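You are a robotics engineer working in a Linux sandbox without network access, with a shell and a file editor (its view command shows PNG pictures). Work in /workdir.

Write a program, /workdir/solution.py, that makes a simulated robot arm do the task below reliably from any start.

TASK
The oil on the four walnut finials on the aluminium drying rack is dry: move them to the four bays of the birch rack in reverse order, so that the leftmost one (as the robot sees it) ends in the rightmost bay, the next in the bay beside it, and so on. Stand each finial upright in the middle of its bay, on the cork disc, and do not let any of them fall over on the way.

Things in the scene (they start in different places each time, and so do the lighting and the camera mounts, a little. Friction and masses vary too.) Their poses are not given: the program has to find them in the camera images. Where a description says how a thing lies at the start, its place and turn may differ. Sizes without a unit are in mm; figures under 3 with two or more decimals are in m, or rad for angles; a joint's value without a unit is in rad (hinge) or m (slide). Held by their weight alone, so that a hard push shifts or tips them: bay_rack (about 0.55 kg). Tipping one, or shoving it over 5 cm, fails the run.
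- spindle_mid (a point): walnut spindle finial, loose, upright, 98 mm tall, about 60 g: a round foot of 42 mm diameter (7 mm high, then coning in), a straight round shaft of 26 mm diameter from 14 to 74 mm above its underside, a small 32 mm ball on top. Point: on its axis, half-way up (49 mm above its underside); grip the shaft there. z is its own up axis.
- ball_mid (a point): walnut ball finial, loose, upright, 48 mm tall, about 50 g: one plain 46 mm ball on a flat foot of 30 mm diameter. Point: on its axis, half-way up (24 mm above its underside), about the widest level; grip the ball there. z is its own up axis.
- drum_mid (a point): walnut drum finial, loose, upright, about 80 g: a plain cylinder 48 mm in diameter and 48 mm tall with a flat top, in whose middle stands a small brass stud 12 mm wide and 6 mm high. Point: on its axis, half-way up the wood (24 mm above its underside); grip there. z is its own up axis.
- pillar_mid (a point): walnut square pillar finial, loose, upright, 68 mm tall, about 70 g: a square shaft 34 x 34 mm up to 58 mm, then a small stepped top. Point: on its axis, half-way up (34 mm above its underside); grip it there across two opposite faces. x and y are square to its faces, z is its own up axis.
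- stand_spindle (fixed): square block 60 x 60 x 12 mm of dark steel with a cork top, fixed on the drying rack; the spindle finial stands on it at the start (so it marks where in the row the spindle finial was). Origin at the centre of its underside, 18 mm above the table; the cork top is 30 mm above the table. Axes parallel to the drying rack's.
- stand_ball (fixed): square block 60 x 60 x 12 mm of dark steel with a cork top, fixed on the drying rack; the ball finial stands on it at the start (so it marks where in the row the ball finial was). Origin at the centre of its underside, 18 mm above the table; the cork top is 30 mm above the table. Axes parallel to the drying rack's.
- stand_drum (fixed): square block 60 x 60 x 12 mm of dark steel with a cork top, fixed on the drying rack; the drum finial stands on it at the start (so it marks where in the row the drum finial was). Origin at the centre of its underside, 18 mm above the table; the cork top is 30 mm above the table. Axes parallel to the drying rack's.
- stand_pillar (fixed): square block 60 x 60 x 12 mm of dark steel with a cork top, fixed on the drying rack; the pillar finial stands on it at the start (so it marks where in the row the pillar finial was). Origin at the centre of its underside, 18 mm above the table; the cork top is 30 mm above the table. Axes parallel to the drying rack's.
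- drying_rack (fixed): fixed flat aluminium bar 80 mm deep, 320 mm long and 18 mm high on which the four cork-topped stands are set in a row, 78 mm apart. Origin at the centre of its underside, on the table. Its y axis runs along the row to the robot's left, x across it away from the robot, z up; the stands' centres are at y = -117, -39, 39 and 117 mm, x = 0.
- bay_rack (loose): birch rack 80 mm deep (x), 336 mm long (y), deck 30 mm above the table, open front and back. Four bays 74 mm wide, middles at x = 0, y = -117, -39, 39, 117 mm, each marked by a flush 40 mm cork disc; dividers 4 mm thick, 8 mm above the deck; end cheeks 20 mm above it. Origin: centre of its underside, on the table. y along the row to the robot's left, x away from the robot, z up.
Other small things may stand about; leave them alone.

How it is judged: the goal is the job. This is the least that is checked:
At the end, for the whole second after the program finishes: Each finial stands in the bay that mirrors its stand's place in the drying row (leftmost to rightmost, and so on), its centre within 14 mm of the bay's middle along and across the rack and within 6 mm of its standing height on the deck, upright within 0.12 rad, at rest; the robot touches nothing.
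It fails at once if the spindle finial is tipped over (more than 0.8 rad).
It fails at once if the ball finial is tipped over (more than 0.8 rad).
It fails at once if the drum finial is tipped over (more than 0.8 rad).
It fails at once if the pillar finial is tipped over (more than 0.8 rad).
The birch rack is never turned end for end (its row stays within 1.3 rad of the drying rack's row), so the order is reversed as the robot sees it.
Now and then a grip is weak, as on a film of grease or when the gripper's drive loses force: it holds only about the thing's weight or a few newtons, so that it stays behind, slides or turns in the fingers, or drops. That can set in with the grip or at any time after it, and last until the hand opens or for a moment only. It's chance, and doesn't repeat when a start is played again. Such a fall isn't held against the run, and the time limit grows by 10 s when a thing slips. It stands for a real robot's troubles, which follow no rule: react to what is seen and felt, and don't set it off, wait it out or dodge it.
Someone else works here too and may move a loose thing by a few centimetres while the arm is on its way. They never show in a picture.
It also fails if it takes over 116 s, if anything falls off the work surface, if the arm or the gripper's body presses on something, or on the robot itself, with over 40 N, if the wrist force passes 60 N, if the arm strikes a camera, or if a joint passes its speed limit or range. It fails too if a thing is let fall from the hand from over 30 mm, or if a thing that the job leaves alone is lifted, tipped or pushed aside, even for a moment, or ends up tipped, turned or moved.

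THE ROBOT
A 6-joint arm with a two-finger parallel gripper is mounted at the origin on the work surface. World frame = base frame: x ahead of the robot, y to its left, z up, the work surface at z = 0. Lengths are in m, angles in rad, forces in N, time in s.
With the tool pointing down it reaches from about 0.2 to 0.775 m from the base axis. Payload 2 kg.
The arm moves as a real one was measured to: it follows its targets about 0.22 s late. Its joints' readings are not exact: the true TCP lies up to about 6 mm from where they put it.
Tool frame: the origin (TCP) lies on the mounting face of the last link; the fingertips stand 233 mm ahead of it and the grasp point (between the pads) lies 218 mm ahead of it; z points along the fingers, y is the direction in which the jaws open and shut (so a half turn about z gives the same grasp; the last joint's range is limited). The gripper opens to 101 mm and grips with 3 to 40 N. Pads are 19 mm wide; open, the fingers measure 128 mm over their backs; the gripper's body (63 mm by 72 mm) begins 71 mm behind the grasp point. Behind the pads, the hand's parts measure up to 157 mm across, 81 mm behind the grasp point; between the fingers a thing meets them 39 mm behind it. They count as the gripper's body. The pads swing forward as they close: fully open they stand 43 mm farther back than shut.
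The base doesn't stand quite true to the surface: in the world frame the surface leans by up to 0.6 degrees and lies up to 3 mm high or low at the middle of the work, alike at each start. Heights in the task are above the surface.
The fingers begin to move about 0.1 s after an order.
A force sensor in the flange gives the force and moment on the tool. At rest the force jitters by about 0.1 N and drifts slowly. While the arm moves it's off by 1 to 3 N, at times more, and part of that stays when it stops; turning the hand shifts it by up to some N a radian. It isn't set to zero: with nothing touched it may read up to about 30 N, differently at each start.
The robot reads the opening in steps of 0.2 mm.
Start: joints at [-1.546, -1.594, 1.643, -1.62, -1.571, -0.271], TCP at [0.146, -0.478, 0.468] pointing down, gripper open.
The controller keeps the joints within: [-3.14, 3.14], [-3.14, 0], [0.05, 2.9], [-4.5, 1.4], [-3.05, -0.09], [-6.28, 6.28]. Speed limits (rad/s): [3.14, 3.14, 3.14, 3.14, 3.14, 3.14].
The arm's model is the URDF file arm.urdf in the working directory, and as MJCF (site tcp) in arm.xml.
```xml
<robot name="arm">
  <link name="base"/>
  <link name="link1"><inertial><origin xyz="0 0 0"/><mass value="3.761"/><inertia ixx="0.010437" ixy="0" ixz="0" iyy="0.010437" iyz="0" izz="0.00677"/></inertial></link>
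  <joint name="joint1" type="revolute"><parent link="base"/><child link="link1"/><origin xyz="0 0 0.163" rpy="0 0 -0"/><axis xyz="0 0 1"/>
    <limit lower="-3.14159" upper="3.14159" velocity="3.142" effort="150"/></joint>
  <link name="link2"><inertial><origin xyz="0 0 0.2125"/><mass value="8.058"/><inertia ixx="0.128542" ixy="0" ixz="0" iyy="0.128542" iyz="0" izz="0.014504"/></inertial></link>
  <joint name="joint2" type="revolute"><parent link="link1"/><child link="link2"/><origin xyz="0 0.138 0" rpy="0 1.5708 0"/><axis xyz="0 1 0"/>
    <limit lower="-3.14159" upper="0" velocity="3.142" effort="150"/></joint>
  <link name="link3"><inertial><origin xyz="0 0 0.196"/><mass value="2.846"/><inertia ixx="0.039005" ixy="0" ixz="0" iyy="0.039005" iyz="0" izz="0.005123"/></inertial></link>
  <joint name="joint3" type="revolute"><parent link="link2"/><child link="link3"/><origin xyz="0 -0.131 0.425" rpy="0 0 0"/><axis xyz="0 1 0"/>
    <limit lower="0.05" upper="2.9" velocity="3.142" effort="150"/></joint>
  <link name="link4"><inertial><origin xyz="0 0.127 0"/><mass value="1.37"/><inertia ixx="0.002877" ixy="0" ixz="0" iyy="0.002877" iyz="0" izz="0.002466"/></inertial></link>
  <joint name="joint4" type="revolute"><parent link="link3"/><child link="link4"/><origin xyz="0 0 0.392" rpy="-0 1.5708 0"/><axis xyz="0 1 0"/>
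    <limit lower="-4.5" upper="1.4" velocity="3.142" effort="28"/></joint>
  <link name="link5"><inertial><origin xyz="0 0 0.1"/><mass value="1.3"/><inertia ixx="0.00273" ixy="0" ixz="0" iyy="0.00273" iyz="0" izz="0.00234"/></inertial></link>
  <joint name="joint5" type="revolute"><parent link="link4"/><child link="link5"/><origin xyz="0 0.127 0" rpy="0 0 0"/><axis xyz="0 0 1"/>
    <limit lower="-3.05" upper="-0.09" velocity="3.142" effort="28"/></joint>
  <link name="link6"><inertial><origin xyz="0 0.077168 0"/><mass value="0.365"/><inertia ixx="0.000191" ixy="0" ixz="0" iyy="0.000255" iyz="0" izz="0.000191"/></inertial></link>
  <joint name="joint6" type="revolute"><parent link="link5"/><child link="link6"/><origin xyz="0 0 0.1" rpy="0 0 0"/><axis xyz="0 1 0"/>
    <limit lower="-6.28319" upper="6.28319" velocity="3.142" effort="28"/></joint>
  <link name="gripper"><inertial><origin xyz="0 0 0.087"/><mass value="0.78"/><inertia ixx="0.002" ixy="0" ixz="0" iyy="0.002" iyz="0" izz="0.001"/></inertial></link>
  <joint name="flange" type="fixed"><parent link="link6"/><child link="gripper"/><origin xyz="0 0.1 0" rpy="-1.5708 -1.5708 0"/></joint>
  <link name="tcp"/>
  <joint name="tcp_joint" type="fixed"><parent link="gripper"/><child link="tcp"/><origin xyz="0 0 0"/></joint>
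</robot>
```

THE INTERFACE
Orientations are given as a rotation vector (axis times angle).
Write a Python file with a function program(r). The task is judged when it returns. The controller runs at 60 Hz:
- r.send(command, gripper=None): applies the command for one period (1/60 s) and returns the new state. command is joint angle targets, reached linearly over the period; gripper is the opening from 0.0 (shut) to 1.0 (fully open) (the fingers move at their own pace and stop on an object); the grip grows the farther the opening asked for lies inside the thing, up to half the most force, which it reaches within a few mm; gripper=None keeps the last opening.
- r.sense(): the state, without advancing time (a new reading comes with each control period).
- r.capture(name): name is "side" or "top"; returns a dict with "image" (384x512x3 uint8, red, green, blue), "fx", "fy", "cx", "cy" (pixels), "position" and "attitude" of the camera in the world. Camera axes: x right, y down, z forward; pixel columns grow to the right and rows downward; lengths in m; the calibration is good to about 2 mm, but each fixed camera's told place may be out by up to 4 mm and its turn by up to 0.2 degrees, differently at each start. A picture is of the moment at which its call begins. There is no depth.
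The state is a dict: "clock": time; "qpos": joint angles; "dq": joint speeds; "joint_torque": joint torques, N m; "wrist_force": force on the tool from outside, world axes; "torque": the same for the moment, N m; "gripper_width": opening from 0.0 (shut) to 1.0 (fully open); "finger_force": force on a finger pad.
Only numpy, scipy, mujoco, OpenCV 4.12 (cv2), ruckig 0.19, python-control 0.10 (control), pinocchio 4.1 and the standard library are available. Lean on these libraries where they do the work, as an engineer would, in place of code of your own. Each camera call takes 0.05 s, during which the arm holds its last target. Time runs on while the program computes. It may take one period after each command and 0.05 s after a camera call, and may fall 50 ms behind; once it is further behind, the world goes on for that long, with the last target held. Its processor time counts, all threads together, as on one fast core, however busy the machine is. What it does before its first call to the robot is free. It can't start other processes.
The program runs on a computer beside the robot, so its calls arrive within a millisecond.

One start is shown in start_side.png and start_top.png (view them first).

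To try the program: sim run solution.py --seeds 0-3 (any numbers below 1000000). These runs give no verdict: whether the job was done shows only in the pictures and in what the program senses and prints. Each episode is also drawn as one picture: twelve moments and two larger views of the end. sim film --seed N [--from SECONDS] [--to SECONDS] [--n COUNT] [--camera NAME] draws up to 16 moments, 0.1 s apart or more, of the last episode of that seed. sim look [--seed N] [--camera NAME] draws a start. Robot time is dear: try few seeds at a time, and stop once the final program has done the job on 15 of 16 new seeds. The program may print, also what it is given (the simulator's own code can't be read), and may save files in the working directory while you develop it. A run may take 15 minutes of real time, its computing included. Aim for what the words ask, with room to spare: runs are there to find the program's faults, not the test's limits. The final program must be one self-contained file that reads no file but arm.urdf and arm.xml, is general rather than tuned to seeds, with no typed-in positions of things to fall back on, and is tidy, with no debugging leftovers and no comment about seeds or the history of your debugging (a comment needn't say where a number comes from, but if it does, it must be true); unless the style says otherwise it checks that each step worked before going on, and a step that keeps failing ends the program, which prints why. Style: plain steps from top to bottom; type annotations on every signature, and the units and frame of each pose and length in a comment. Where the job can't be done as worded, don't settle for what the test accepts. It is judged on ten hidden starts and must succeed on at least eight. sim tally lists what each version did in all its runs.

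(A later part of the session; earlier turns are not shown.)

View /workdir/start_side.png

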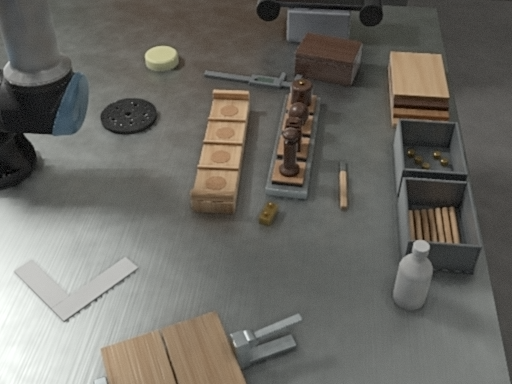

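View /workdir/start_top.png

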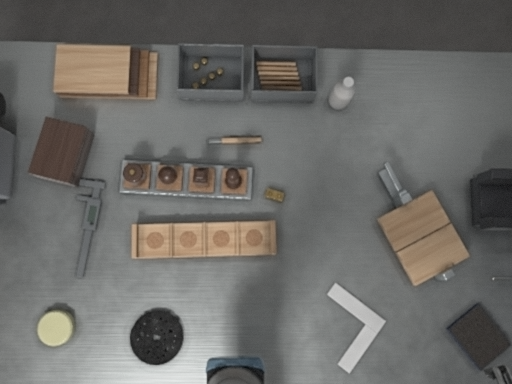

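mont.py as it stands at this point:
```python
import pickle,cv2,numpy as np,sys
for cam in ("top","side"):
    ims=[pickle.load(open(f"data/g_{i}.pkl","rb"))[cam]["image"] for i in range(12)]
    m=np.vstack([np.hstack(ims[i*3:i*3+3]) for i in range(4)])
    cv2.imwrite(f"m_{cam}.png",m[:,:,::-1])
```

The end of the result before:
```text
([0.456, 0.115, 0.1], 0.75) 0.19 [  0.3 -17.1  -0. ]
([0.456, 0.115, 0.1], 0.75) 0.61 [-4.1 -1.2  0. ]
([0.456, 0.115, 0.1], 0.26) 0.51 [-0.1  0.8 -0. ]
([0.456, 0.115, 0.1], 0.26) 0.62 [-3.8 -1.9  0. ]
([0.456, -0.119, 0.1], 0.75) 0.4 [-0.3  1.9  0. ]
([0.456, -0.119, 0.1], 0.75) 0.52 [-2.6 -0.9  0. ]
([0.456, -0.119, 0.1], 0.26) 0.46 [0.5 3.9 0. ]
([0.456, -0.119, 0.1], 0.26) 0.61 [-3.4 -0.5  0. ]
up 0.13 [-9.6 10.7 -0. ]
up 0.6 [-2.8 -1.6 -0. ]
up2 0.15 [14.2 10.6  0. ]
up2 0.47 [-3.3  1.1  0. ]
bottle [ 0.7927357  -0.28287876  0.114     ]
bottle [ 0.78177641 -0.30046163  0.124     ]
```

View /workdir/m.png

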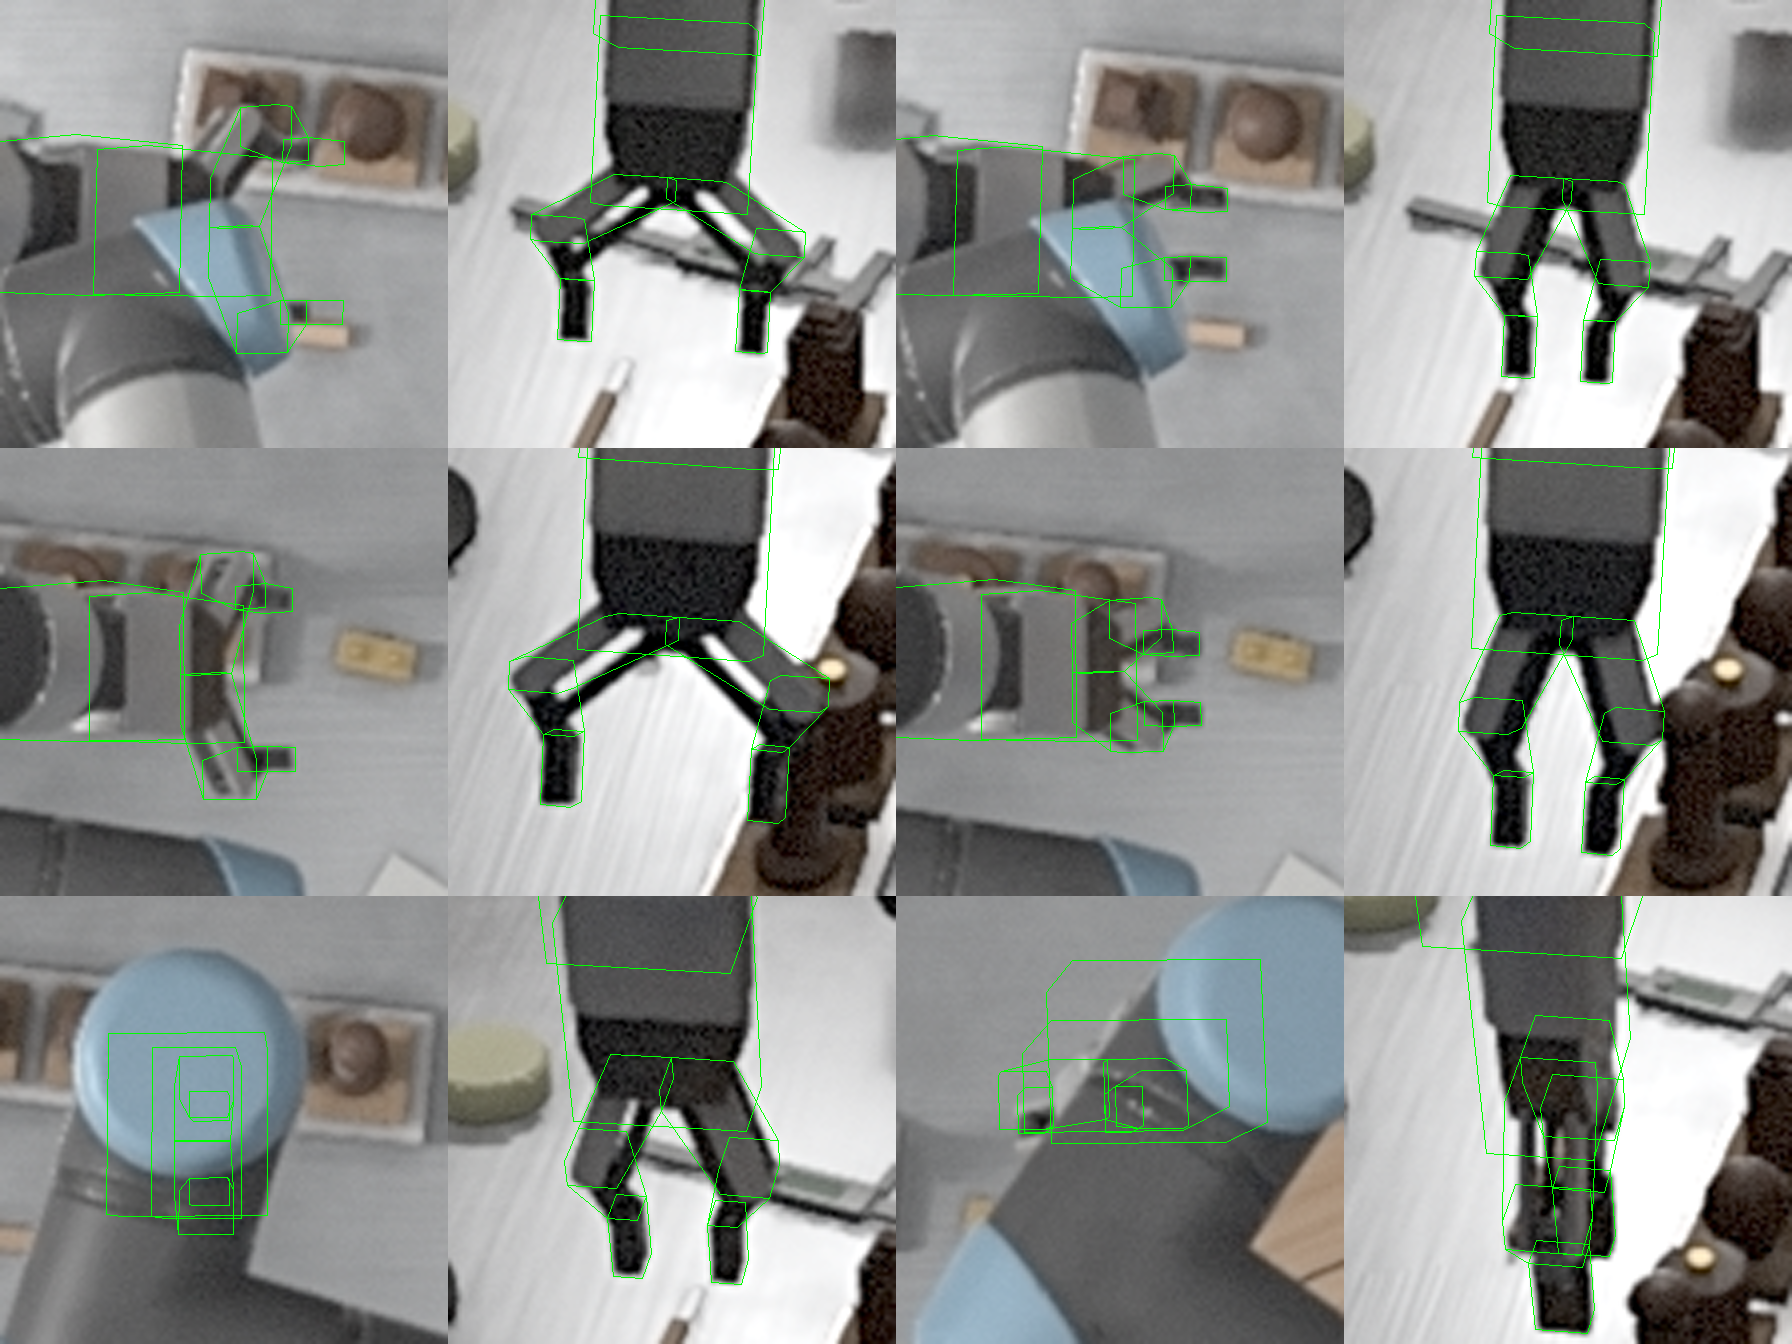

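```bash
cd /workdir; cat > solution.py <<'E'
"""Move four walnut finials from the drying rack to the birch rack, in reverse order.

The hand leans to the robot's right. That keeps the spindle's head clear of the palm and lets
the top camera see the fingers and the finial between them. The row is worked from right to
left, so the side the hand leans over is always empty, on both racks.

Lengths are in m, angles in rad, forces in N, times in s. Poses are in the bench frame unless a
comment says otherwise: the world frame as the top camera gives it, with z = 0 on the work
surface. Arm.offset takes the arm's own readings into that frame.
"""

from __future__ import annotations

import itertools
from collections import deque
from dataclasses import dataclass
from typing import Any, Callable, Iterator, Sequence

import cv2
import mujoco
import numpy as np
import ruckig
from scipy.spatial.transform import Rotation

cv2.setNumThreads(1)

Array = np.ndarray  # a solid is the convex hull of an (n, 3) array of points
Cue = tuple[str, float, Sequence[Array]]  # edge map, weight (< 0: lower inside), solids
State = dict[str, Any]

TICK = 1 / 60  # s, control period
UP = np.array([0.0, 0.0, 1.0])
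DECK = 0.030  # m above the surface: the birch deck and the stands' cork tops
ROW = (-0.117, -0.039, 0.039, 0.117)  # m along a rack's y: stands and bays, right to left

STROKE = 0.101  # m, full opening of the jaws
GRASP_AHEAD = 0.218  # m from the TCP to the grasp point, jaws shut
FINGER_LINK = 0.055  # m, radius on which the pads swing
SQUEEZE = 0.006  # m by which the opening asked for lies inside a finial
LEAN = 0.65  # rad from the vertical, the hand's usual lean
TRAVEL_Z = 0.165  # m, height of the grasp point at which the empty hand clears every finial

FAST, CARRY, CLOSE_IN, CREEP = 0.45, 0.20, 0.12, 0.005  # m/s
SEEN = 0.30  # least outline score that counts as seeing a thing
CENTRED = 0.006  # m, farthest a finial may be left from the middle of its bay
TRIES = 4


class StepFailed(Exception):
    """A step did not work; looking again and repeating it may."""


# ------------------------------------------------------------------------------- geometry


@dataclass(frozen=True)
class Pose:
    """A frame tilted about its own x axis and then turned about the vertical."""

    p: Array  # m, origin in the bench frame
    yaw: float = 0.0  # rad about the bench's z
    tilt: float = 0.0  # rad; positive leans the frame's z towards its -y

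    @property
    def rotation(self) -> Array:
        return Rotation.from_euler("ZX", [self.yaw, self.tilt]).as_matrix()

    def at(self, local: Array | Sequence[float]) -> Array:
        """Points of this frame (m) in the bench frame."""
        return np.asarray(local) @ self.rotation.T + self.p

    def local(self, points: Array) -> Array:
        """Points of the bench frame (m) in this frame."""
        return (points - self.p) @ self.rotation

    def moved(self, by: Array | float = 0.0, yaw: float = 0.0, tilt: float = 0.0) -> Pose:
        return Pose(self.p + by, self.yaw + yaw, self.tilt + tilt)

    def towards(self, goal: Pose, share: float) -> Pose:
        return self.moved(share * (goal.p - self.p), share * (goal.yaw - self.yaw), share * (goal.tilt - self.tilt))


def apart(a: Array, b: Array) -> float:
    """Horizontal distance (m) between two points."""
    return float(np.linalg.norm((a - b)[:2]))


def wrap(angle: float, period: float) -> float:
    return (angle + period / 2) % period - period / 2


def block(low: Sequence[float], high: Sequence[float]) -> Array:
    return np.array(list(itertools.product(*zip(low, high))))


def turned(*profile: tuple[float, float]) -> Array:
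    """Solid of revolution about z through the given (radius, z) pairs."""
    angles = np.linspace(0, 2 * np.pi, 24, endpoint=False)
    return np.array([(r * np.cos(a), r * np.sin(a), z) for r, z in profile for a in angles])


def sphere(radius: float, z: float) -> Array:
    return turned(*[(radius * np.cos(a), z + radius * np.sin(a)) for a in np.linspace(-np.pi / 2, np.pi / 2, 11)])


@dataclass(frozen=True, eq=False)
class Kind:
    name: str
    width: float  # m across the place where it is gripped
    mid: float  # m from its underside up to its grip point
    solids: tuple[Array, ...]  # m, own frame: origin at the grip point, z up its axis

    @property
    def opening(self) -> float:
        """Opening of the jaws (m) that passes it with room on both sides."""
        return max(self.width, 0.036) + 0.024

    @property
    def cues(self) -> list[Cue]:
        """Walnut is darker and redder than what lies around it; brass is yellower."""
        if self is DRUM:
            return [("light", -0.2, self.solids), ("hue", 0.2, self.solids), ("line", 0.3, self.solids),
                    ("hue", -0.3, self.solids[1:])]
        return [("light", -0.3, self.solids), ("hue", 0.3, self.solids), ("line", 0.4, self.solids)]


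SPINDLE = Kind("spindle", 0.026, 0.049, (turned((0.021, -0.049), (0.021, -0.042), (0.013, -0.035)),
                                         turned((0.013, -0.035), (0.013, 0.025)), sphere(0.016, 0.033)))
BALL = Kind("ball", 0.046, 0.024, (turned((0.015, -0.024), (0.015, -0.017)), sphere(0.023, 0.001)))
DRUM = Kind("drum", 0.048, 0.024, (turned((0.024, -0.024), (0.024, 0.024)), turned((0.006, 0.024), (0.006, 0.030))))
PILLAR = Kind("pillar", 0.034, 0.034, (block((-0.017, -0.017, -0.034), (0.017, 0.017, 0.024)),
                                       block((-0.011, -0.011, 0.024), (0.011, 0.011, 0.034))))
KINDS = (SPINDLE, BALL, DRUM, PILLAR)

# The racks, in m, each in its own frame with the origin raised to DECK.
BAR = block((-0.040, -0.160, -0.030), (0.040, 0.160, -0.012))
STANDS = [block((-0.030, y - 0.030, -0.012), (0.030, y + 0.030, 0)) for y in ROW]
CORKS = [block((-0.030, y - 0.030, -0.002), (0.030, y + 0.030, 0)) for y in ROW]
BIRCH = [block((-0.040, -0.168, -0.030), (0.040, 0.168, 0)),
         *[block((-0.040, y - 0.007, 0), (0.040, y + 0.007, 0.020)) for y in (-0.161, 0.161)],
         *[block((-0.040, y - 0.002, 0), (0.040, y + 0.002, 0.008)) for y in (-0.078, 0, 0.078)]]
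DISCS = [turned((0.020, 0)) + (0, y, 0) for y in ROW]
DRYING_CUES: list[Cue] = [("red", 1.0, CORKS)]
BIRCH_CUES: list[Cue] = [("red", 0.5, BIRCH), ("red", 0.3, DISCS), ("light", -0.2, DISCS)]

# The hand's frame has its origin at the grasp point, x across the jaws and z towards the wrist.
TOOL_IN_HAND = np.array([[0.0, -1.0, 0.0], [-1.0, 0.0, 0.0], [0.0, 0.0, -1.0]])


def setback(opening: float) -> float:
    """How far (m) the pads stand behind the grasp point at this opening (m)."""
    return FINGER_LINK - float(np.sqrt(FINGER_LINK**2 - (opening / 2 + 0.0032) ** 2))


def hand_solids(opening: float) -> list[Array]:
    """Two pads, two fingers, two links and the body, in m in the hand's frame."""
    x, z = opening / 2, setback(opening)
    pad = block((x, -0.0095, z - 0.015), (x + 0.013, 0.0095, z + 0.015))
    knuckle = block((x + 0.007, -0.013, z + 0.033), (x + 0.028, 0.013, z + 0.045))
    root = block((0, -0.013, 0.075), (0.026, 0.013, 0.085))
    side = [pad, np.vstack([pad[1::2], knuckle]), np.vstack([knuckle, root])]
    body = [block((-0.036, -0.020, 0.071), (0.036, 0.020, 0.150)), block((-0.040, -0.040, 0.150), (0.040, 0.040, 0.218))]
    return [solid * (sign, 1, 1) for solid in side for sign in (1, -1)] + body


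def grip_depth(kind: Kind) -> float:
    """Where a finial's grip point lies on the hand's z (m): 2 mm ahead of the pads' middle."""
    return setback(kind.width) - 0.002


def hand_at(kind: Kind, point: Array, yaw: float, tilt: float) -> Pose:
    """Pose of the hand that holds a finial's grip point at `point`."""
    return Pose(Pose(point, yaw, tilt).at(-grip_depth(kind) * UP), yaw, tilt)


@dataclass(eq=False)
class Finial:
    kind: Kind
    pose: Pose  # of its grip point, as last seen
    bay: int  # index in ROW of the bay it belongs in


@dataclass
class Scene:
    drying: Pose
    birch: Pose
    finials: list[Finial]

    def goal(self, finial: Finial) -> Array:
        """Where the finial's grip point belongs (m)."""
        return self.birch.at((0, ROW[finial.bay], finial.kind.mid))

    def is_done(self, finial: Finial) -> bool:
        return finial.pose.tilt == 0 and apart(finial.pose.p, self.goal(finial)) < CENTRED


# ------------------------------------------------------------------------------- vision


def gradient(image: Array) -> Array:
    return np.dstack([cv2.Sobel(image, cv2.CV_32F, dx, 1 - dx, scale=1 / 8) for dx in (1, 0)])


def directions(image: Array, faint: float) -> Array:
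    """Gradient scaled to nearly unit length wherever it is well above `faint`."""
    g = gradient(image)
    return g / np.sqrt(g[..., :1] ** 2 + g[..., 1:] ** 2 + faint**2)


def unsigned(g: Array) -> Array:
    """Directions with their angle doubled, so that an edge matches whichever side is brighter."""
    return np.dstack([g[..., 0] ** 2 - g[..., 1] ** 2, 2 * g[..., 0] * g[..., 1]])


def peak(three: Array) -> float:
    """Offset from the middle sample of the top of the parabola through three samples."""
    bend = three[0] - 2 * three[1] + three[2]
    return float(np.clip((three[0] - three[2]) / (2 * bend), -1, 1)) if bend < 0 else 0.0


class View:
    """One picture, in which the outlines of known solids can be fitted to the edges."""

    def __init__(self, shot: dict[str, Any], hidden_by: Sequence[Array] = ()) -> None:
        self.eye = np.asarray(shot["position"])  # m, bench frame
        self.axes = Rotation.from_rotvec(shot["attitude"]).as_matrix()
        self.focal = np.array([shot["fx"], shot["fy"]])  # pixels
        self.centre = np.array([shot["cx"], shot["cy"]])  # pixels
        rgb = shot["image"].astype(np.float32) + 3
        self.light = np.log(rgb.mean(2))
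        log = np.log(cv2.GaussianBlur(rgb, (0, 0), 0.8))
        red, yellow = log[..., 0] - log[..., 1], log[..., 1] - log[..., 2]
        self.red = red - np.median(red[::4, ::4])  # the bench is grey
        self.hue = cv2.GaussianBlur(self.red - yellow + np.median(yellow[::4, ::4]), (0, 0), 0.7)
        hidden = self.cover(hidden_by, np.zeros(2), np.array(self.light.shape[::-1]), fine=1)
        self.visible = 1 - cv2.dilate(hidden, np.ones((3, 3)))
        self.edges = {"light": directions(self.light, 0.08), "line": unsigned(directions(self.light, 0.05)),
                      "red": directions(self.red, 0.02), "hue": directions(self.hue, 0.015)}

    def pixel(self, points: Array) -> Array:
        local = (points - self.eye) @ self.axes
        return local[..., :2] / local[..., 2:] * self.focal + self.centre

    def point(self, pixel: Array, z: float) -> Array:
        """The point at height z (m) that is seen at a pixel."""
        ray = self.axes @ np.append((pixel - self.centre) / self.focal, 1.0)
        return self.eye + ray * (z - self.eye[2]) / ray[2]

    def cover(self, solids: Sequence[Array], corner: Array, size: Array, fine: int = 4) -> Array:
        """The share of each pixel of a window that the solids cover."""
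        canvas = np.zeros((size[1] * fine, size[0] * fine), np.uint8)
        for solid in solids:
            points = (self.pixel(solid) - corner + 0.5) * fine - 0.5
            cv2.fillConvexPoly(canvas, cv2.convexHull((points * 16).astype(np.int32)), 255, cv2.LINE_8, 4)
        return cv2.resize(canvas, tuple(size), interpolation=cv2.INTER_AREA).astype(np.float32) / 255

    def outline(self, name: str, solids: Sequence[Array], corner: Array, size: Array) -> Array:
        """The edges that the solids should leave in a window of the edge map `name`."""
        if name != "line":
            return gradient(self.cover(solids, corner, size))
        lines = np.zeros((size[1], size[0], 2), np.float32)
        for solid in sorted(solids, key=lambda s: -np.linalg.norm(s.mean(0) - self.eye)):
            mask = self.cover([solid], corner, size)
            lines = lines * (1 - cv2.dilate(mask, None))[..., None] + unsigned(gradient(mask))
        return lines

    def slide(self, cues: Sequence[Cue], pose: Pose, reach: float) -> tuple[float, Pose]:
        """Best score (up to 1) and pose found by shifting a thing by up to `reach` (m)."""
        rotation = pose.rotation
        placed = [[solid @ rotation.T + pose.p for solid in solids] for _, _, solids in cues]
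        pixels = self.pixel(np.vstack(list(itertools.chain(*placed))))
        corner = np.floor(pixels.min(0)).astype(int) - 3
        size = np.ceil(pixels.max(0)).astype(int) + 4 - corner
        n = int(np.ceil(reach * self.focal[0] / np.linalg.norm(self.eye - pose.p)))
        window = np.ix_(*[np.arange(corner[i] - n, corner[i] + size[i] + n).clip(0, self.light.shape[1 - i] - 1)
                          for i in (1, 0)])
        visible = self.visible[window]
        scores = np.zeros((2 * n + 1, 2 * n + 1))
        for (name, weight, _), solids in zip(cues, placed):
            expected = self.outline(name, solids, corner, size)
            length = np.linalg.norm(expected, axis=2)
            in_sight = max((length * visible[n:-n, n:-n]).sum(), 0.4 * length.sum())
            found = self.edges[name][window] * visible[..., None]
            scores += weight * cv2.matchTemplate(found, expected, cv2.TM_CCORR) / in_sight
        row, col = np.clip(np.unravel_index(np.argmax(scores), scores.shape), 1, 2 * n - 1)
        shift = np.array([col - n + peak(scores[row, col - 1:col + 2]), row - n + peak(scores[row - 1:row + 2, col])])
        return float(scores.max()), Pose(self.point(self.pixel(pose.p) + shift, pose.p[2]), pose.yaw, pose.tilt)

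    def best(self, cues: Sequence[Cue], poses: Sequence[Pose], reach: float) -> tuple[float, Pose]:
        return max((self.slide(cues, pose, reach) for pose in poses), key=lambda found: found[0])

    def fit(self, cues: Sequence[Cue], pose: Pose, reach: float, step: float = 0.0, steps: int = 0) -> tuple[float, Pose]:
        """Like slide, but finer, and also turning the thing by up to `steps` times `step` (rad)."""
        pose = self.best(cues, [pose.moved(yaw=i * step) for i in range(-steps, steps + 1)], reach)[1]
        for turn in (step / 2, step / 4, step / 8) if steps else ():
            pose = self.best(cues, [pose.moved(yaw=i * turn) for i in (-1, 0, 1)], 0.004)[1]
        return self.slide(cues, pose, 0.002)


def find_rack(view: View, wood: Sequence[Array], cues: Sequence[Cue], name: str) -> Pose:
    """Search the arm's reach for a rack by the pattern of its wood or cork on the grey bench."""
    cell = 0.005  # m, grid of the plan view
    xs, ys = np.arange(0.15, 0.88, cell), np.arange(-0.55, 0.55, cell)  # m, bench frame
    pixels = view.pixel(np.dstack([*np.meshgrid(xs, ys, indexing="ij"), np.full((len(xs), len(ys)), DECK)]))
    plan = cv2.remap(view.red, pixels.astype(np.float32), None, cv2.INTER_LINEAR).clip(0, 0.15)
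    grid = np.dstack(np.meshgrid(np.arange(-30, 31), np.arange(-40, 41), [0], indexing="ij")) * cell
    candidates = []
    for yaw in np.arange(-0.6, 0.61, 0.06):
        local = Pose(np.zeros(3), yaw).local(grid)[..., :2]
        inside = np.any([((local > s.min(0)[:2]) & (local < s.max(0)[:2])).all(2) for s in wood], axis=0)
        around = (np.abs(local) < (0.055, 0.185)).all(2) & ~inside
        contrast = cv2.filter2D(plan, -1, (inside / inside.sum() - around / around.sum()).astype(np.float32))
        i, j = np.unravel_index(np.argmax(contrast), contrast.shape)
        candidates.append(Pose(np.array([xs[i], ys[j], DECK]), yaw))
    score, pose = view.fit(cues, view.best(cues, candidates, 0.010)[1], 0.006, 0.03, 1)
    if score < SEEN:
        raise StepFailed(f"the {name} is not to be seen")
    return pose


def fit_upright(view: View, kind: Kind, guess: Pose, reach: float) -> tuple[float, Pose]:
    return view.fit(kind.cues, guess, reach, 0.16, 5 if kind is PILLAR else 0)


def survey(top: View, side: View) -> Scene:
    """Find both racks and the finials; the two cameras together tell which finial is which."""
    drying = find_rack(top, CORKS, DRYING_CUES, "drying rack")
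    birch = find_rack(top, BIRCH, BIRCH_CUES, "birch rack")
    fits = [{kind: fit_upright(top, kind, Pose(drying.at((0, y, kind.mid)), drying.yaw), 0.012) for kind in KINDS}
            for y in ROW]

    def from_top(order: Sequence[Kind]) -> float:
        return sum(stand[kind][0] for stand, kind in zip(fits, order))

    def from_both(order: Sequence[Kind]) -> float:
        row = [stand[kind][1].at(solid) - drying.p for stand, kind in zip(fits, order) for solid in kind.solids]
        cues = [("line", 0.6, row), ("light", -0.2, row), ("hue", 0.2, row)]
        return from_top(order) + 3 * side.slide(cues, Pose(drying.p), 0.014)[0]

    order = max(sorted(itertools.permutations(KINDS), key=from_top)[-8:], key=from_both)
    for stand, kind in zip(fits, order):
        if stand[kind][0] < SEEN:
            raise StepFailed(f"the {kind.name} finial is not to be seen on its stand")
    return Scene(drying, birch, [Finial(kind, fits[i][kind][1], 3 - i) for i, kind in enumerate(order)])


# ------------------------------------------------------------------------------- the arm


class Arm:
    """Straight moves of the hand, the gripper, touch and the top camera."""

    def __init__(self, robot: Any, model: mujoco.MjModel) -> None:
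        self.robot, self.model, self.data = robot, model, mujoco.MjData(model)
        self.state: State = robot.sense()
        self.q = np.array(self.state["qpos"])  # rad, joint targets
        self.jaws = STROKE  # m, opening asked for
        self.offset = np.zeros(3)  # m, bench frame minus the arm's own readings
        self.forces: deque[Array] = deque([self.state["wrist_force"]], maxlen=24)
        self.target = self.pose()

    def kinematics(self, q: Array) -> tuple[Array, Array]:
        """The hand's origin (m, bench frame) and rotation matrix at these joint angles."""
        self.data.qpos[:] = q
        mujoco.mj_kinematics(self.model, self.data)
        rotation = self.data.site("tcp").xmat.reshape(3, 3) @ TOOL_IN_HAND
        return self.data.site("tcp").xpos - GRASP_AHEAD * rotation[:, 2] + self.offset, rotation

    def pose(self) -> Pose:
        """The hand's pose by the joints' readings."""
        p, rotation = self.kinematics(self.state["qpos"])
        yaw, _, tilt = Rotation.from_matrix(rotation).as_euler("ZYX")
        return Pose(p, yaw, tilt)

    def solve(self, pose: Pose, q: Array) -> Array | None:
        """Joint angles near q that put the hand at `pose`, or None if it is out of reach."""
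        jacobian, wanted = np.zeros((6, 6)), pose.rotation
        low, high = self.model.jnt_range.T + [[0.1], [-0.1]]
        for _ in range(25):
            p, rotation = self.kinematics(q)
            error = np.concatenate([pose.p - p, cv2.Rodrigues(wanted @ rotation.T)[0].ravel()])
            if np.abs(error).max() < 2e-5:
                return q if ((q > low) & (q < high)).all() else None
            mujoco.mj_comPos(self.model, self.data)
            mujoco.mj_jac(self.model, self.data, jacobian[:3], jacobian[3:], p - self.offset, self.model.body("gripper").id)
            step = np.linalg.lstsq(jacobian, error, rcond=1e-4)[0]
            q = q + step / max(1.0, np.abs(step).max() / 0.3)
        return None

    @property
    def opening(self) -> float:
        """Opening of the jaws as read (m)."""
        return float(np.clip(self.state["gripper_width"], 0, 1)) * STROKE

    def tick(self, pose: Pose | None = None) -> None:
        """Run one control period, towards a new pose of the hand if one is given."""
        if pose is not None:
            q = self.solve(pose, self.q)
            if q is None or np.abs(q - self.q).max() > 2.8 * TICK:
                raise StepFailed("the arm cannot follow the path")
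            self.q, self.target = q, pose
        self.state = self.robot.send(self.q, self.jaws / STROKE)
        self.forces.append(self.state["wrist_force"])

    def wait(self, seconds: float) -> None:
        for _ in range(round(seconds / TICK)):
            self.tick()

    def settle(self) -> None:
        """Wait until the arm has caught up with its target."""
        for _ in range(60):
            if np.linalg.norm(self.pose().p - self.target.p) < 0.0006:
                return
            self.tick()

    def move(self, goal: Pose, speed: float, stop: Callable[[], bool] | None = None) -> bool:
        """Move straight to `goal` at up to `speed` (m/s); False if `stop` cut the move short."""
        start = self.target
        turn = np.hypot(goal.yaw - start.yaw, goal.tilt - start.tilt)
        length = max(float(np.linalg.norm(goal.p - start.p)), 0.25 * turn, 1e-4)  # m; a turn counts at the wrist
        plan, profile = ruckig.InputParameter(1), ruckig.Trajectory(1)
        plan.target_position, plan.max_velocity = [length], [speed]
        plan.max_acceleration, plan.max_jerk = [max(3 * speed, 0.1)], [20 * speed + 1]
        ruckig.Ruckig(1).calculate(plan, profile)
        for t in np.arange(TICK, profile.duration + TICK, TICK):
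            self.tick(start.towards(goal, profile.at_time(min(t, profile.duration))[0][0] / length))
            if stop is not None and stop():
                return False
        return True

    def push(self) -> Array:
        """Force on the hand (N, world axes) that is new within the last few tenths of a second."""
        return self.forces[-1] - np.median(self.forces, axis=0)

    def bumped(self) -> bool:
        return bool(np.linalg.norm(self.push()) > 8)

    def lower(self, distance: float, speed: float) -> Pose | None:
        """Go down by up to `distance` (m) and stop on contact; the pose of the contact, if any."""

        def touching() -> bool:
            return bool(self.push()[2] > 2.5)

        if self.move(self.target.moved(-distance * UP), speed, touching):
            for _ in range(12):
                self.tick()
                if touching():
                    break
            else:
                return None
        contact = Pose(self.pose().p, self.target.yaw, self.target.tilt)
        for _ in range(4):  # the arm lags: a brief pull back stops it sooner than holding still
            self.tick(contact.moved(speed * 0.3 * UP))
        self.tick(contact)
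        return contact

    def set_jaws(self, opening: float, speed: float = 0.05) -> None:
        """Bring the jaws gently (m/s) to an opening (m) and wait for them to stop."""
        for self.jaws in np.linspace(self.opening, opening, 2 + int(abs(opening - self.opening) / speed / TICK)):
            self.tick()
        self.wait(0.3)

    def holds(self, kind: Kind) -> bool:
        return self.opening > kind.width - SQUEEZE + 0.001

    def solids(self) -> list[Array]:
        """The hand and the arm's links as they stand now (m, bench frame)."""
        hand = self.pose()
        joints = [self.data.body(name).xpos for name in ("link2", "link3", "link4", "link5", "link6", "gripper")]
        joints.insert(1, joints[1] + 0.131 * self.data.body("link2").xmat[1::3])
        ball = sphere(0.065, 0)
        links = [np.vstack([a + ball, b + ball]) for a, b in zip(joints, joints[1:])]
        return links + [hand.at(solid) for solid in hand_solids(self.opening)]

    def look(self) -> View:
        """A picture from the top camera, without the parts that the arm hides."""
        self.settle()
        return View(self.robot.capture("top"), self.solids())


# ------------------------------------------------------------------------------- planning


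def skin(solids: Sequence[Array]) -> Array:
    """Points about a centimetre apart that fill each solid's bounding box (m, same frame)."""
    axes = [[np.linspace(a, b, 2 + int((b - a) / 0.014)) for a, b in zip(s.min(0), s.max(0))] for s in solids]
    return np.vstack([np.stack(np.meshgrid(*xyz), -1).reshape(-1, 3) for xyz in axes])


def clearance(points: Array, scene: Scene, but: Finial) -> float:
    """Least distance (m) from the points to the bench, the racks and the other finials."""
    things = [(scene.drying, [BAR, *STANDS]), (scene.birch, BIRCH)]
    things += [(f.pose, f.kind.solids) for f in scene.finials if f is not but]
    least = float(points[:, 2].min())
    points = points[points[:, 2] < TRAVEL_Z]
    for pose, solids in things:
        local = pose.local(points)
        for solid in solids:
            outside = np.maximum(np.maximum(solid.min(0) - local, local - solid.max(0)), 0)
            least = min(least, float(np.sqrt(np.einsum("ij,ij->i", outside, outside).min(initial=1.0))))
    return least


def hover(hand: Pose) -> Pose:
    """The pose at travel height from which the hand comes in to `hand`, clear of the camera's view."""
    back = Pose(hand.p, hand.yaw).at((0, -0.075 * np.sin(hand.tilt), TRAVEL_Z - hand.p[2]))
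    return Pose(back, hand.yaw, hand.tilt)


def first_clear(arm: Arm, scene: Scene, finial: Finial, hands: Sequence[Pose]) -> Pose:
    """The first of these hand poses that the arm can reach and that has room on the way in."""
    points = skin(hand_solids(finial.kind.opening)[:-1])
    for hand in hands:
        way_in = [hand.towards(hover(hand), share) for share in (0, 0.2, 0.4, 0.7)]
        if clearance(np.vstack([pose.at(points) for pose in way_in]), scene, finial) < 0.005:
            continue
        if all(arm.solve(pose, arm.q) is not None for pose in (hand, hover(hand))):
            return hand
    raise StepFailed(f"there is no room for the hand at the {finial.kind.name} finial")


def plan_grasp(arm: Arm, scene: Scene, finial: Finial) -> Pose:
    kind, pose = finial.kind, finial.pose
    if kind is PILLAR:
        square = scene.drying.yaw + wrap(pose.yaw - scene.drying.yaw, np.pi / 2)
        yaws = [square, square + np.pi / 2, square - np.pi / 2]
    else:
        yaws = [scene.drying.yaw + turn for turn in (0, 0.4, -0.4, 0.8, -0.8, 1.2, -1.2, 1.57, -1.57)]
    hands = [hand_at(kind, pose.p, yaw, tilt) for yaw in yaws for tilt in (LEAN, -LEAN)]
    return first_clear(arm, scene, finial, hands)


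def plan_carry(scene: Scene, finial: Finial, start: Pose, goal: Pose) -> list[Pose]:
    """The lowest way with room that takes a held, upright finial from `start` to just over `goal`."""
    kind = finial.kind
    held = Pose(-grip_depth(kind) * UP, 0, start.tilt).moved(grip_depth(kind) * UP).local(skin(kind.solids))
    points = np.vstack([skin(hand_solids(kind.width)[:-1]), held + grip_depth(kind) * UP])
    across = scene.birch.rotation[:, 0]
    gap = across * (across @ (goal.p - start.p))  # m, the part of the way that crosses the rows
    for lift in (0.024, 0.040, 0.075, 0.120):  # m of the finial's underside above DECK
        first, last = (pose.moved((goal.p[2] + lift - pose.p[2]) * UP) for pose in (start, goal))
        routes = [[first, last]]
        for share in (0.4, 0.7, 1.0):
            routes += [[first, first.moved(share * gap), last], [first, last.moved(-share * gap), last]]
        for route in routes:
            way = [a.towards(b, s) for a, b in zip(route, route[1:]) for s in np.linspace(0, 1, 2 + int(apart(a.p, b.p) / 0.02))]
            if clearance(np.vstack([pose.at(points) for pose in way]), scene, finial) > 0.011:
                return route
    raise StepFailed(f"there is no clear way to carry the {kind.name} finial")


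# ------------------------------------------------------------------------------- steps


def follow_birch(view: View, scene: Scene) -> None:
    """Bring the birch rack's pose up to date; the finials that stand in it go along."""
    score, pose = view.fit(BIRCH_CUES, scene.birch, 0.06)
    if apart(pose.p, scene.birch.p) > 0.002 or score < 0.45:
        score, pose = view.fit(BIRCH_CUES, scene.birch, 0.06, 0.05, 6)
    print(f"   birch {score:.2f} {(pose.p - scene.birch.p) * 1e3} {pose.yaw - scene.birch.yaw:.3f}")
    if score < SEEN:
        raise StepFailed("the birch rack is lost from sight")
    if max(apart(pose.at((0, y, 0)), scene.birch.at((0, y, 0))) for y in ROW) > 0.003:
        print("the birch rack has moved")
        for finial in filter(scene.is_done, scene.finials):
            finial.pose = Pose(pose.at(scene.birch.local(finial.pose.p)), finial.pose.yaw + pose.yaw - scene.birch.yaw)
        scene.birch = pose


def follow_finial(view: View, finial: Finial, reach: float) -> None:
    score, pose = fit_upright(view, finial.kind, finial.pose, reach)
    print(f"   {finial.kind.name} {score:.2f} {(pose.p - finial.pose.p) * 1e3} {pose.yaw - finial.pose.yaw:.3f}")
    if score < SEEN:
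        raise StepFailed(f"the {finial.kind.name} finial is not where it was")
    finial.pose = pose


def travel(arm: Arm, goal: Pose) -> None:
    """Take the empty hand to `goal`, above everything."""
    if arm.target.p[2] < TRAVEL_Z - 0.001:
        arm.move(hover(arm.target), CLOSE_IN)
    arm.move(goal, FAST)


def calibrate(arm: Arm, scene: Scene) -> None:
    """Measure Arm.offset over an empty bay: x and y by the camera, z by touching the deck."""
    arm.jaws = 0.030
    fingers = hand_solids(arm.jaws)[:4]
    tip = -Pose(np.zeros(3), 0, LEAN).at(fingers[0])[:, 2].min()  # m from the grasp point down to the lowest corner

    def over_bay(gap: float) -> Pose:
        return Pose(scene.birch.at((0, ROW[1], tip + gap)), scene.birch.yaw, LEAN)

    def see_fingers() -> None:
        arm.settle()
        hand = arm.pose()
        score, seen = View(arm.robot.capture("top")).fit([("light", -0.6, fingers), ("line", 0.4, fingers[:2])], hand, 0.018)
        print(f"   fingers {score:.2f} {(seen.p - hand.p) * 1e3}")
        if score < SEEN:
            raise StepFailed("the fingers are not to be seen")
        shift_frame(seen.p - hand.p)

    def shift_frame(by: Array) -> None:
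        arm.offset = arm.offset + by
        arm.target = arm.target.moved(by)

    travel(arm, hover(over_bay(0)))
    follow_birch(arm.look(), scene)
    arm.move(over_bay(0.035), CLOSE_IN)
    follow_birch(arm.look(), scene)
    arm.move(over_bay(0.013), CLOSE_IN)
    arm.wait(0.4)
    contact = arm.lower(0.026, CREEP * 1.4)
    if contact is None:
        raise StepFailed("the fingertips did not find the deck")
    shift_frame((DECK + tip - contact.p[2]) * UP)
    arm.move(over_bay(0.004), CLOSE_IN)
    see_fingers()
    print("   offset", arm.offset * 1e3)


def pick(arm: Arm, scene: Scene, finial: Finial) -> None:
    kind = finial.kind
    arm.jaws = kind.opening
    travel(arm, hover(plan_grasp(arm, scene, finial)))
    follow_finial(arm.look(), finial, 0.04)
    grasp = plan_grasp(arm, scene, finial)
    arm.move(hover(grasp), CLOSE_IN)
    if not arm.move(grasp, CLOSE_IN, arm.bumped):
        raise StepFailed(f"the hand met something on its way to the {kind.name} finial")
    aimed_at = finial.pose.p
    follow_finial(arm.look(), finial, 0.04)
    if apart(finial.pose.p, aimed_at) > 0.005:
        raise StepFailed(f"the {kind.name} finial has moved")
    arm.set_jaws(kind.width - SQUEEZE)
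    print(f"   grip {arm.opening * 1e3:.1f} {arm.state['finger_force']:.1f}")
    if abs(arm.opening - kind.width) > 0.003:
        raise StepFailed(f"the jaws closed to {arm.opening * 1000:.0f} mm on the {kind.name} finial")


def place(arm: Arm, scene: Scene, finial: Finial) -> None:
    kind = finial.kind

    def in_bay() -> Pose:
        return hand_at(kind, scene.goal(finial), scene.birch.yaw, arm.target.tilt)

    for _ in range(TRIES):
        goal = in_bay()
        for pose in plan_carry(scene, finial, arm.target, goal):
            if not arm.move(pose, CARRY, lambda: not arm.holds(kind)):
                raise StepFailed(f"the {kind.name} finial slipped out of the fingers")
        view = arm.look()
        follow_birch(view, scene)
        held = Pose(arm.pose().at(grip_depth(kind) * UP), goal.yaw)
        score, seen = view.fit(kind.cues, held, 0.012)
        print(f"   held {score:.2f} {(seen.p - held.p) * 1e3}")
        if apart(in_bay().p, goal.p) < 0.001:
            break
    contact = arm.lower(arm.target.p[2] - goal.p[2] - 0.005, 0.03) or arm.lower(0.010, CREEP)
    print("   contact", contact and (contact.p - goal.p) * 1e3, arm.state["clock"])
    finial.pose = Pose(scene.goal(finial), goal.yaw)
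    arm.wait(0.15)
    arm.set_jaws(kind.opening)
    arm.move(hover(arm.target), CLOSE_IN)
    view = arm.look()
    follow_birch(view, scene)
    follow_finial(view, finial, 0.02)


def program(r: Any) -> None:
    np.set_printoptions(precision=1, suppress=True)
    arm = Arm(r, mujoco.MjModel.from_xml_path("arm.xml"))
    try:
        scene = survey(View(r.capture("top")), View(r.capture("side")))
        print([f.kind.name for f in scene.finials], scene.drying.p * 1e3, scene.birch.p * 1e3, r.sense()["clock"])
        calibrate(arm, scene)
        for finial in scene.finials:
            pick(arm, scene, finial)
            place(arm, scene, finial)
    except StepFailed as failure:
        print("gave up:", failure)
        arm.wait(2)
        arm.look()
E
cat > dev.py <<'E'
import pickle, sys, types, numpy as np, builtins
S=types.ModuleType("S"); sys.modules["S"]=S
exec(compile(open("solution.py").read(),"solution.py","exec"),S.__dict__)
class Rec:
    def __init__(s,r): s.r=r; s.log=[]; s.pics=[]
    def sense(s): return s.r.sense()
    def send(s,q,g=None):
        st=s.r.send(q,g); s.log.append((st,np.array(q),g)); return st
    def capture(s,n):
        st=s.r.sense(); c=s.r.capture(n); s.pics.append((n,st,c)); return c
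def program(r):
    R=Rec(r)
    S.print=lambda *a:builtins.print("%5.1f"%r.sense()["clock"],*a)
    try: S.program(R)
    finally:
        name="data/r_%05d.pkl"%int(abs(R.pics[0][2]["position"][0])*1e7%1e5)
        pickle.dump((R.log,R.pics),open(name,"wb")); print(name)
E
cat > t5.py <<'E'
import solution as S, pickle, numpy as np,time,mujoco
GT=[(1,0,3,2),(0,2,1,3),(0,3,1,2),(2,3,1,0),(2,0,3,1),(3,2,1,0),(1,3,0,2),(0,1,3,2),(0,1,2,3),(0,2,3,1),(3,1,0,2),(3,0,2,1),(1,2,3,0),(0,1,2,3)]
class R:
    def sense(s): return dict(qpos=np.array([-1.546, -1.594, 1.643, -1.62, -1.571, -0.271]),wrist_force=np.zeros(3),gripper_width=1)
np.set_printoptions(precision=3,suppress=True)
for i in range(14):
    G=pickle.load(open(f"data/g_{i}.pkl","rb")); t=time.time()
    sc=S.survey(S.View(G["top"]),S.View(G["side"])); t1=time.time()-t
    arm=S.Arm(R(),mujoco.MjModel.from_xml_path("arm.xml")); out=[]
    for f in sc.finials:
        g=S.plan_grasp(arm,sc,f); goal=S.hand_at(f.kind,sc.goal(f),sc.birch.yaw,g.tilt); t=time.time()
        rt=S.plan_carry(sc,f,g,goal); out.append((round(g.yaw,2),g.tilt,len(rt),round(rt[0].p[2]-g.p[2],3),round(time.time()-t,2))); f.pose=S.Pose(sc.goal(f),sc.birch.yaw)
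    print(i,tuple(S.KINDS.index(f.kind) for f in sc.finials)==GT[i],sc.drying.p[:2],sc.birch.p[:2],round(t1,2),[tuple(map(float,o)) for o in out])
print(arm.target)
E
python3 t5.py
```

```text
0 True [ 0.6   -0.072] [ 0.456 -0.001] 4.36 [(0.11, 0.65, 3.0, 0.04, 0.08), (0.11, 0.65, 3.0, 0.024, 0.01), (0.27, 0.65, 2.0, 0.024, 0.0), (0.11, 0.65, 3.0, 0.024, 0.01)]
1 True [0.515 0.045] [0.69  0.127] 2.47 [(-0.12, 0.65, 3.0, 0.024, 0.01), (-0.12, 0.65, 3.0, 0.024, 0.01), (-0.12, 0.65, 2.0, 0.024, 0.0), (-0.24, 0.65, 3.0, 0.024, 0.01)]
2 True [0.695 0.032] [0.422 0.001] 3.26 [(0.03, 0.65, 3.0, 0.024, 0.01), (0.15, 0.65, 2.0, 0.024, 0.01), (0.03, 0.65, 2.0, 0.024, 0.01), (0.03, 0.65, 3.0, 0.024, 0.02)]
3 True [ 0.567 -0.098] [ 0.453 -0.063] 2.27 [(-0.05, 0.65, 3.0, 0.04, 0.07), (0.13, 0.65, 3.0, 0.024, 0.01), (-0.05, 0.65, 2.0, 0.024, 0.0), (-0.05, 0.65, 3.0, 0.024, 0.01)]
Traceback (most recent call last):
  File "/workdir/t5.py", line 11, in <module>
    g=S.plan_grasp(arm,sc,f); goal=S.hand_at(f.kind,sc.goal(f),sc.birch.yaw,g.tilt); t=time.time()
  File "/workdir/solution.py", line 530, in plan_grasp
    return first_clear(arm, scene, finial, hands)
  File "/workdir/solution.py", line 519, in first_clear
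    raise StepFailed(f"there is no room for the hand at the {finial.kind.name} finial")
solution.StepFailed: there is no room for the hand at the pillar finial
```

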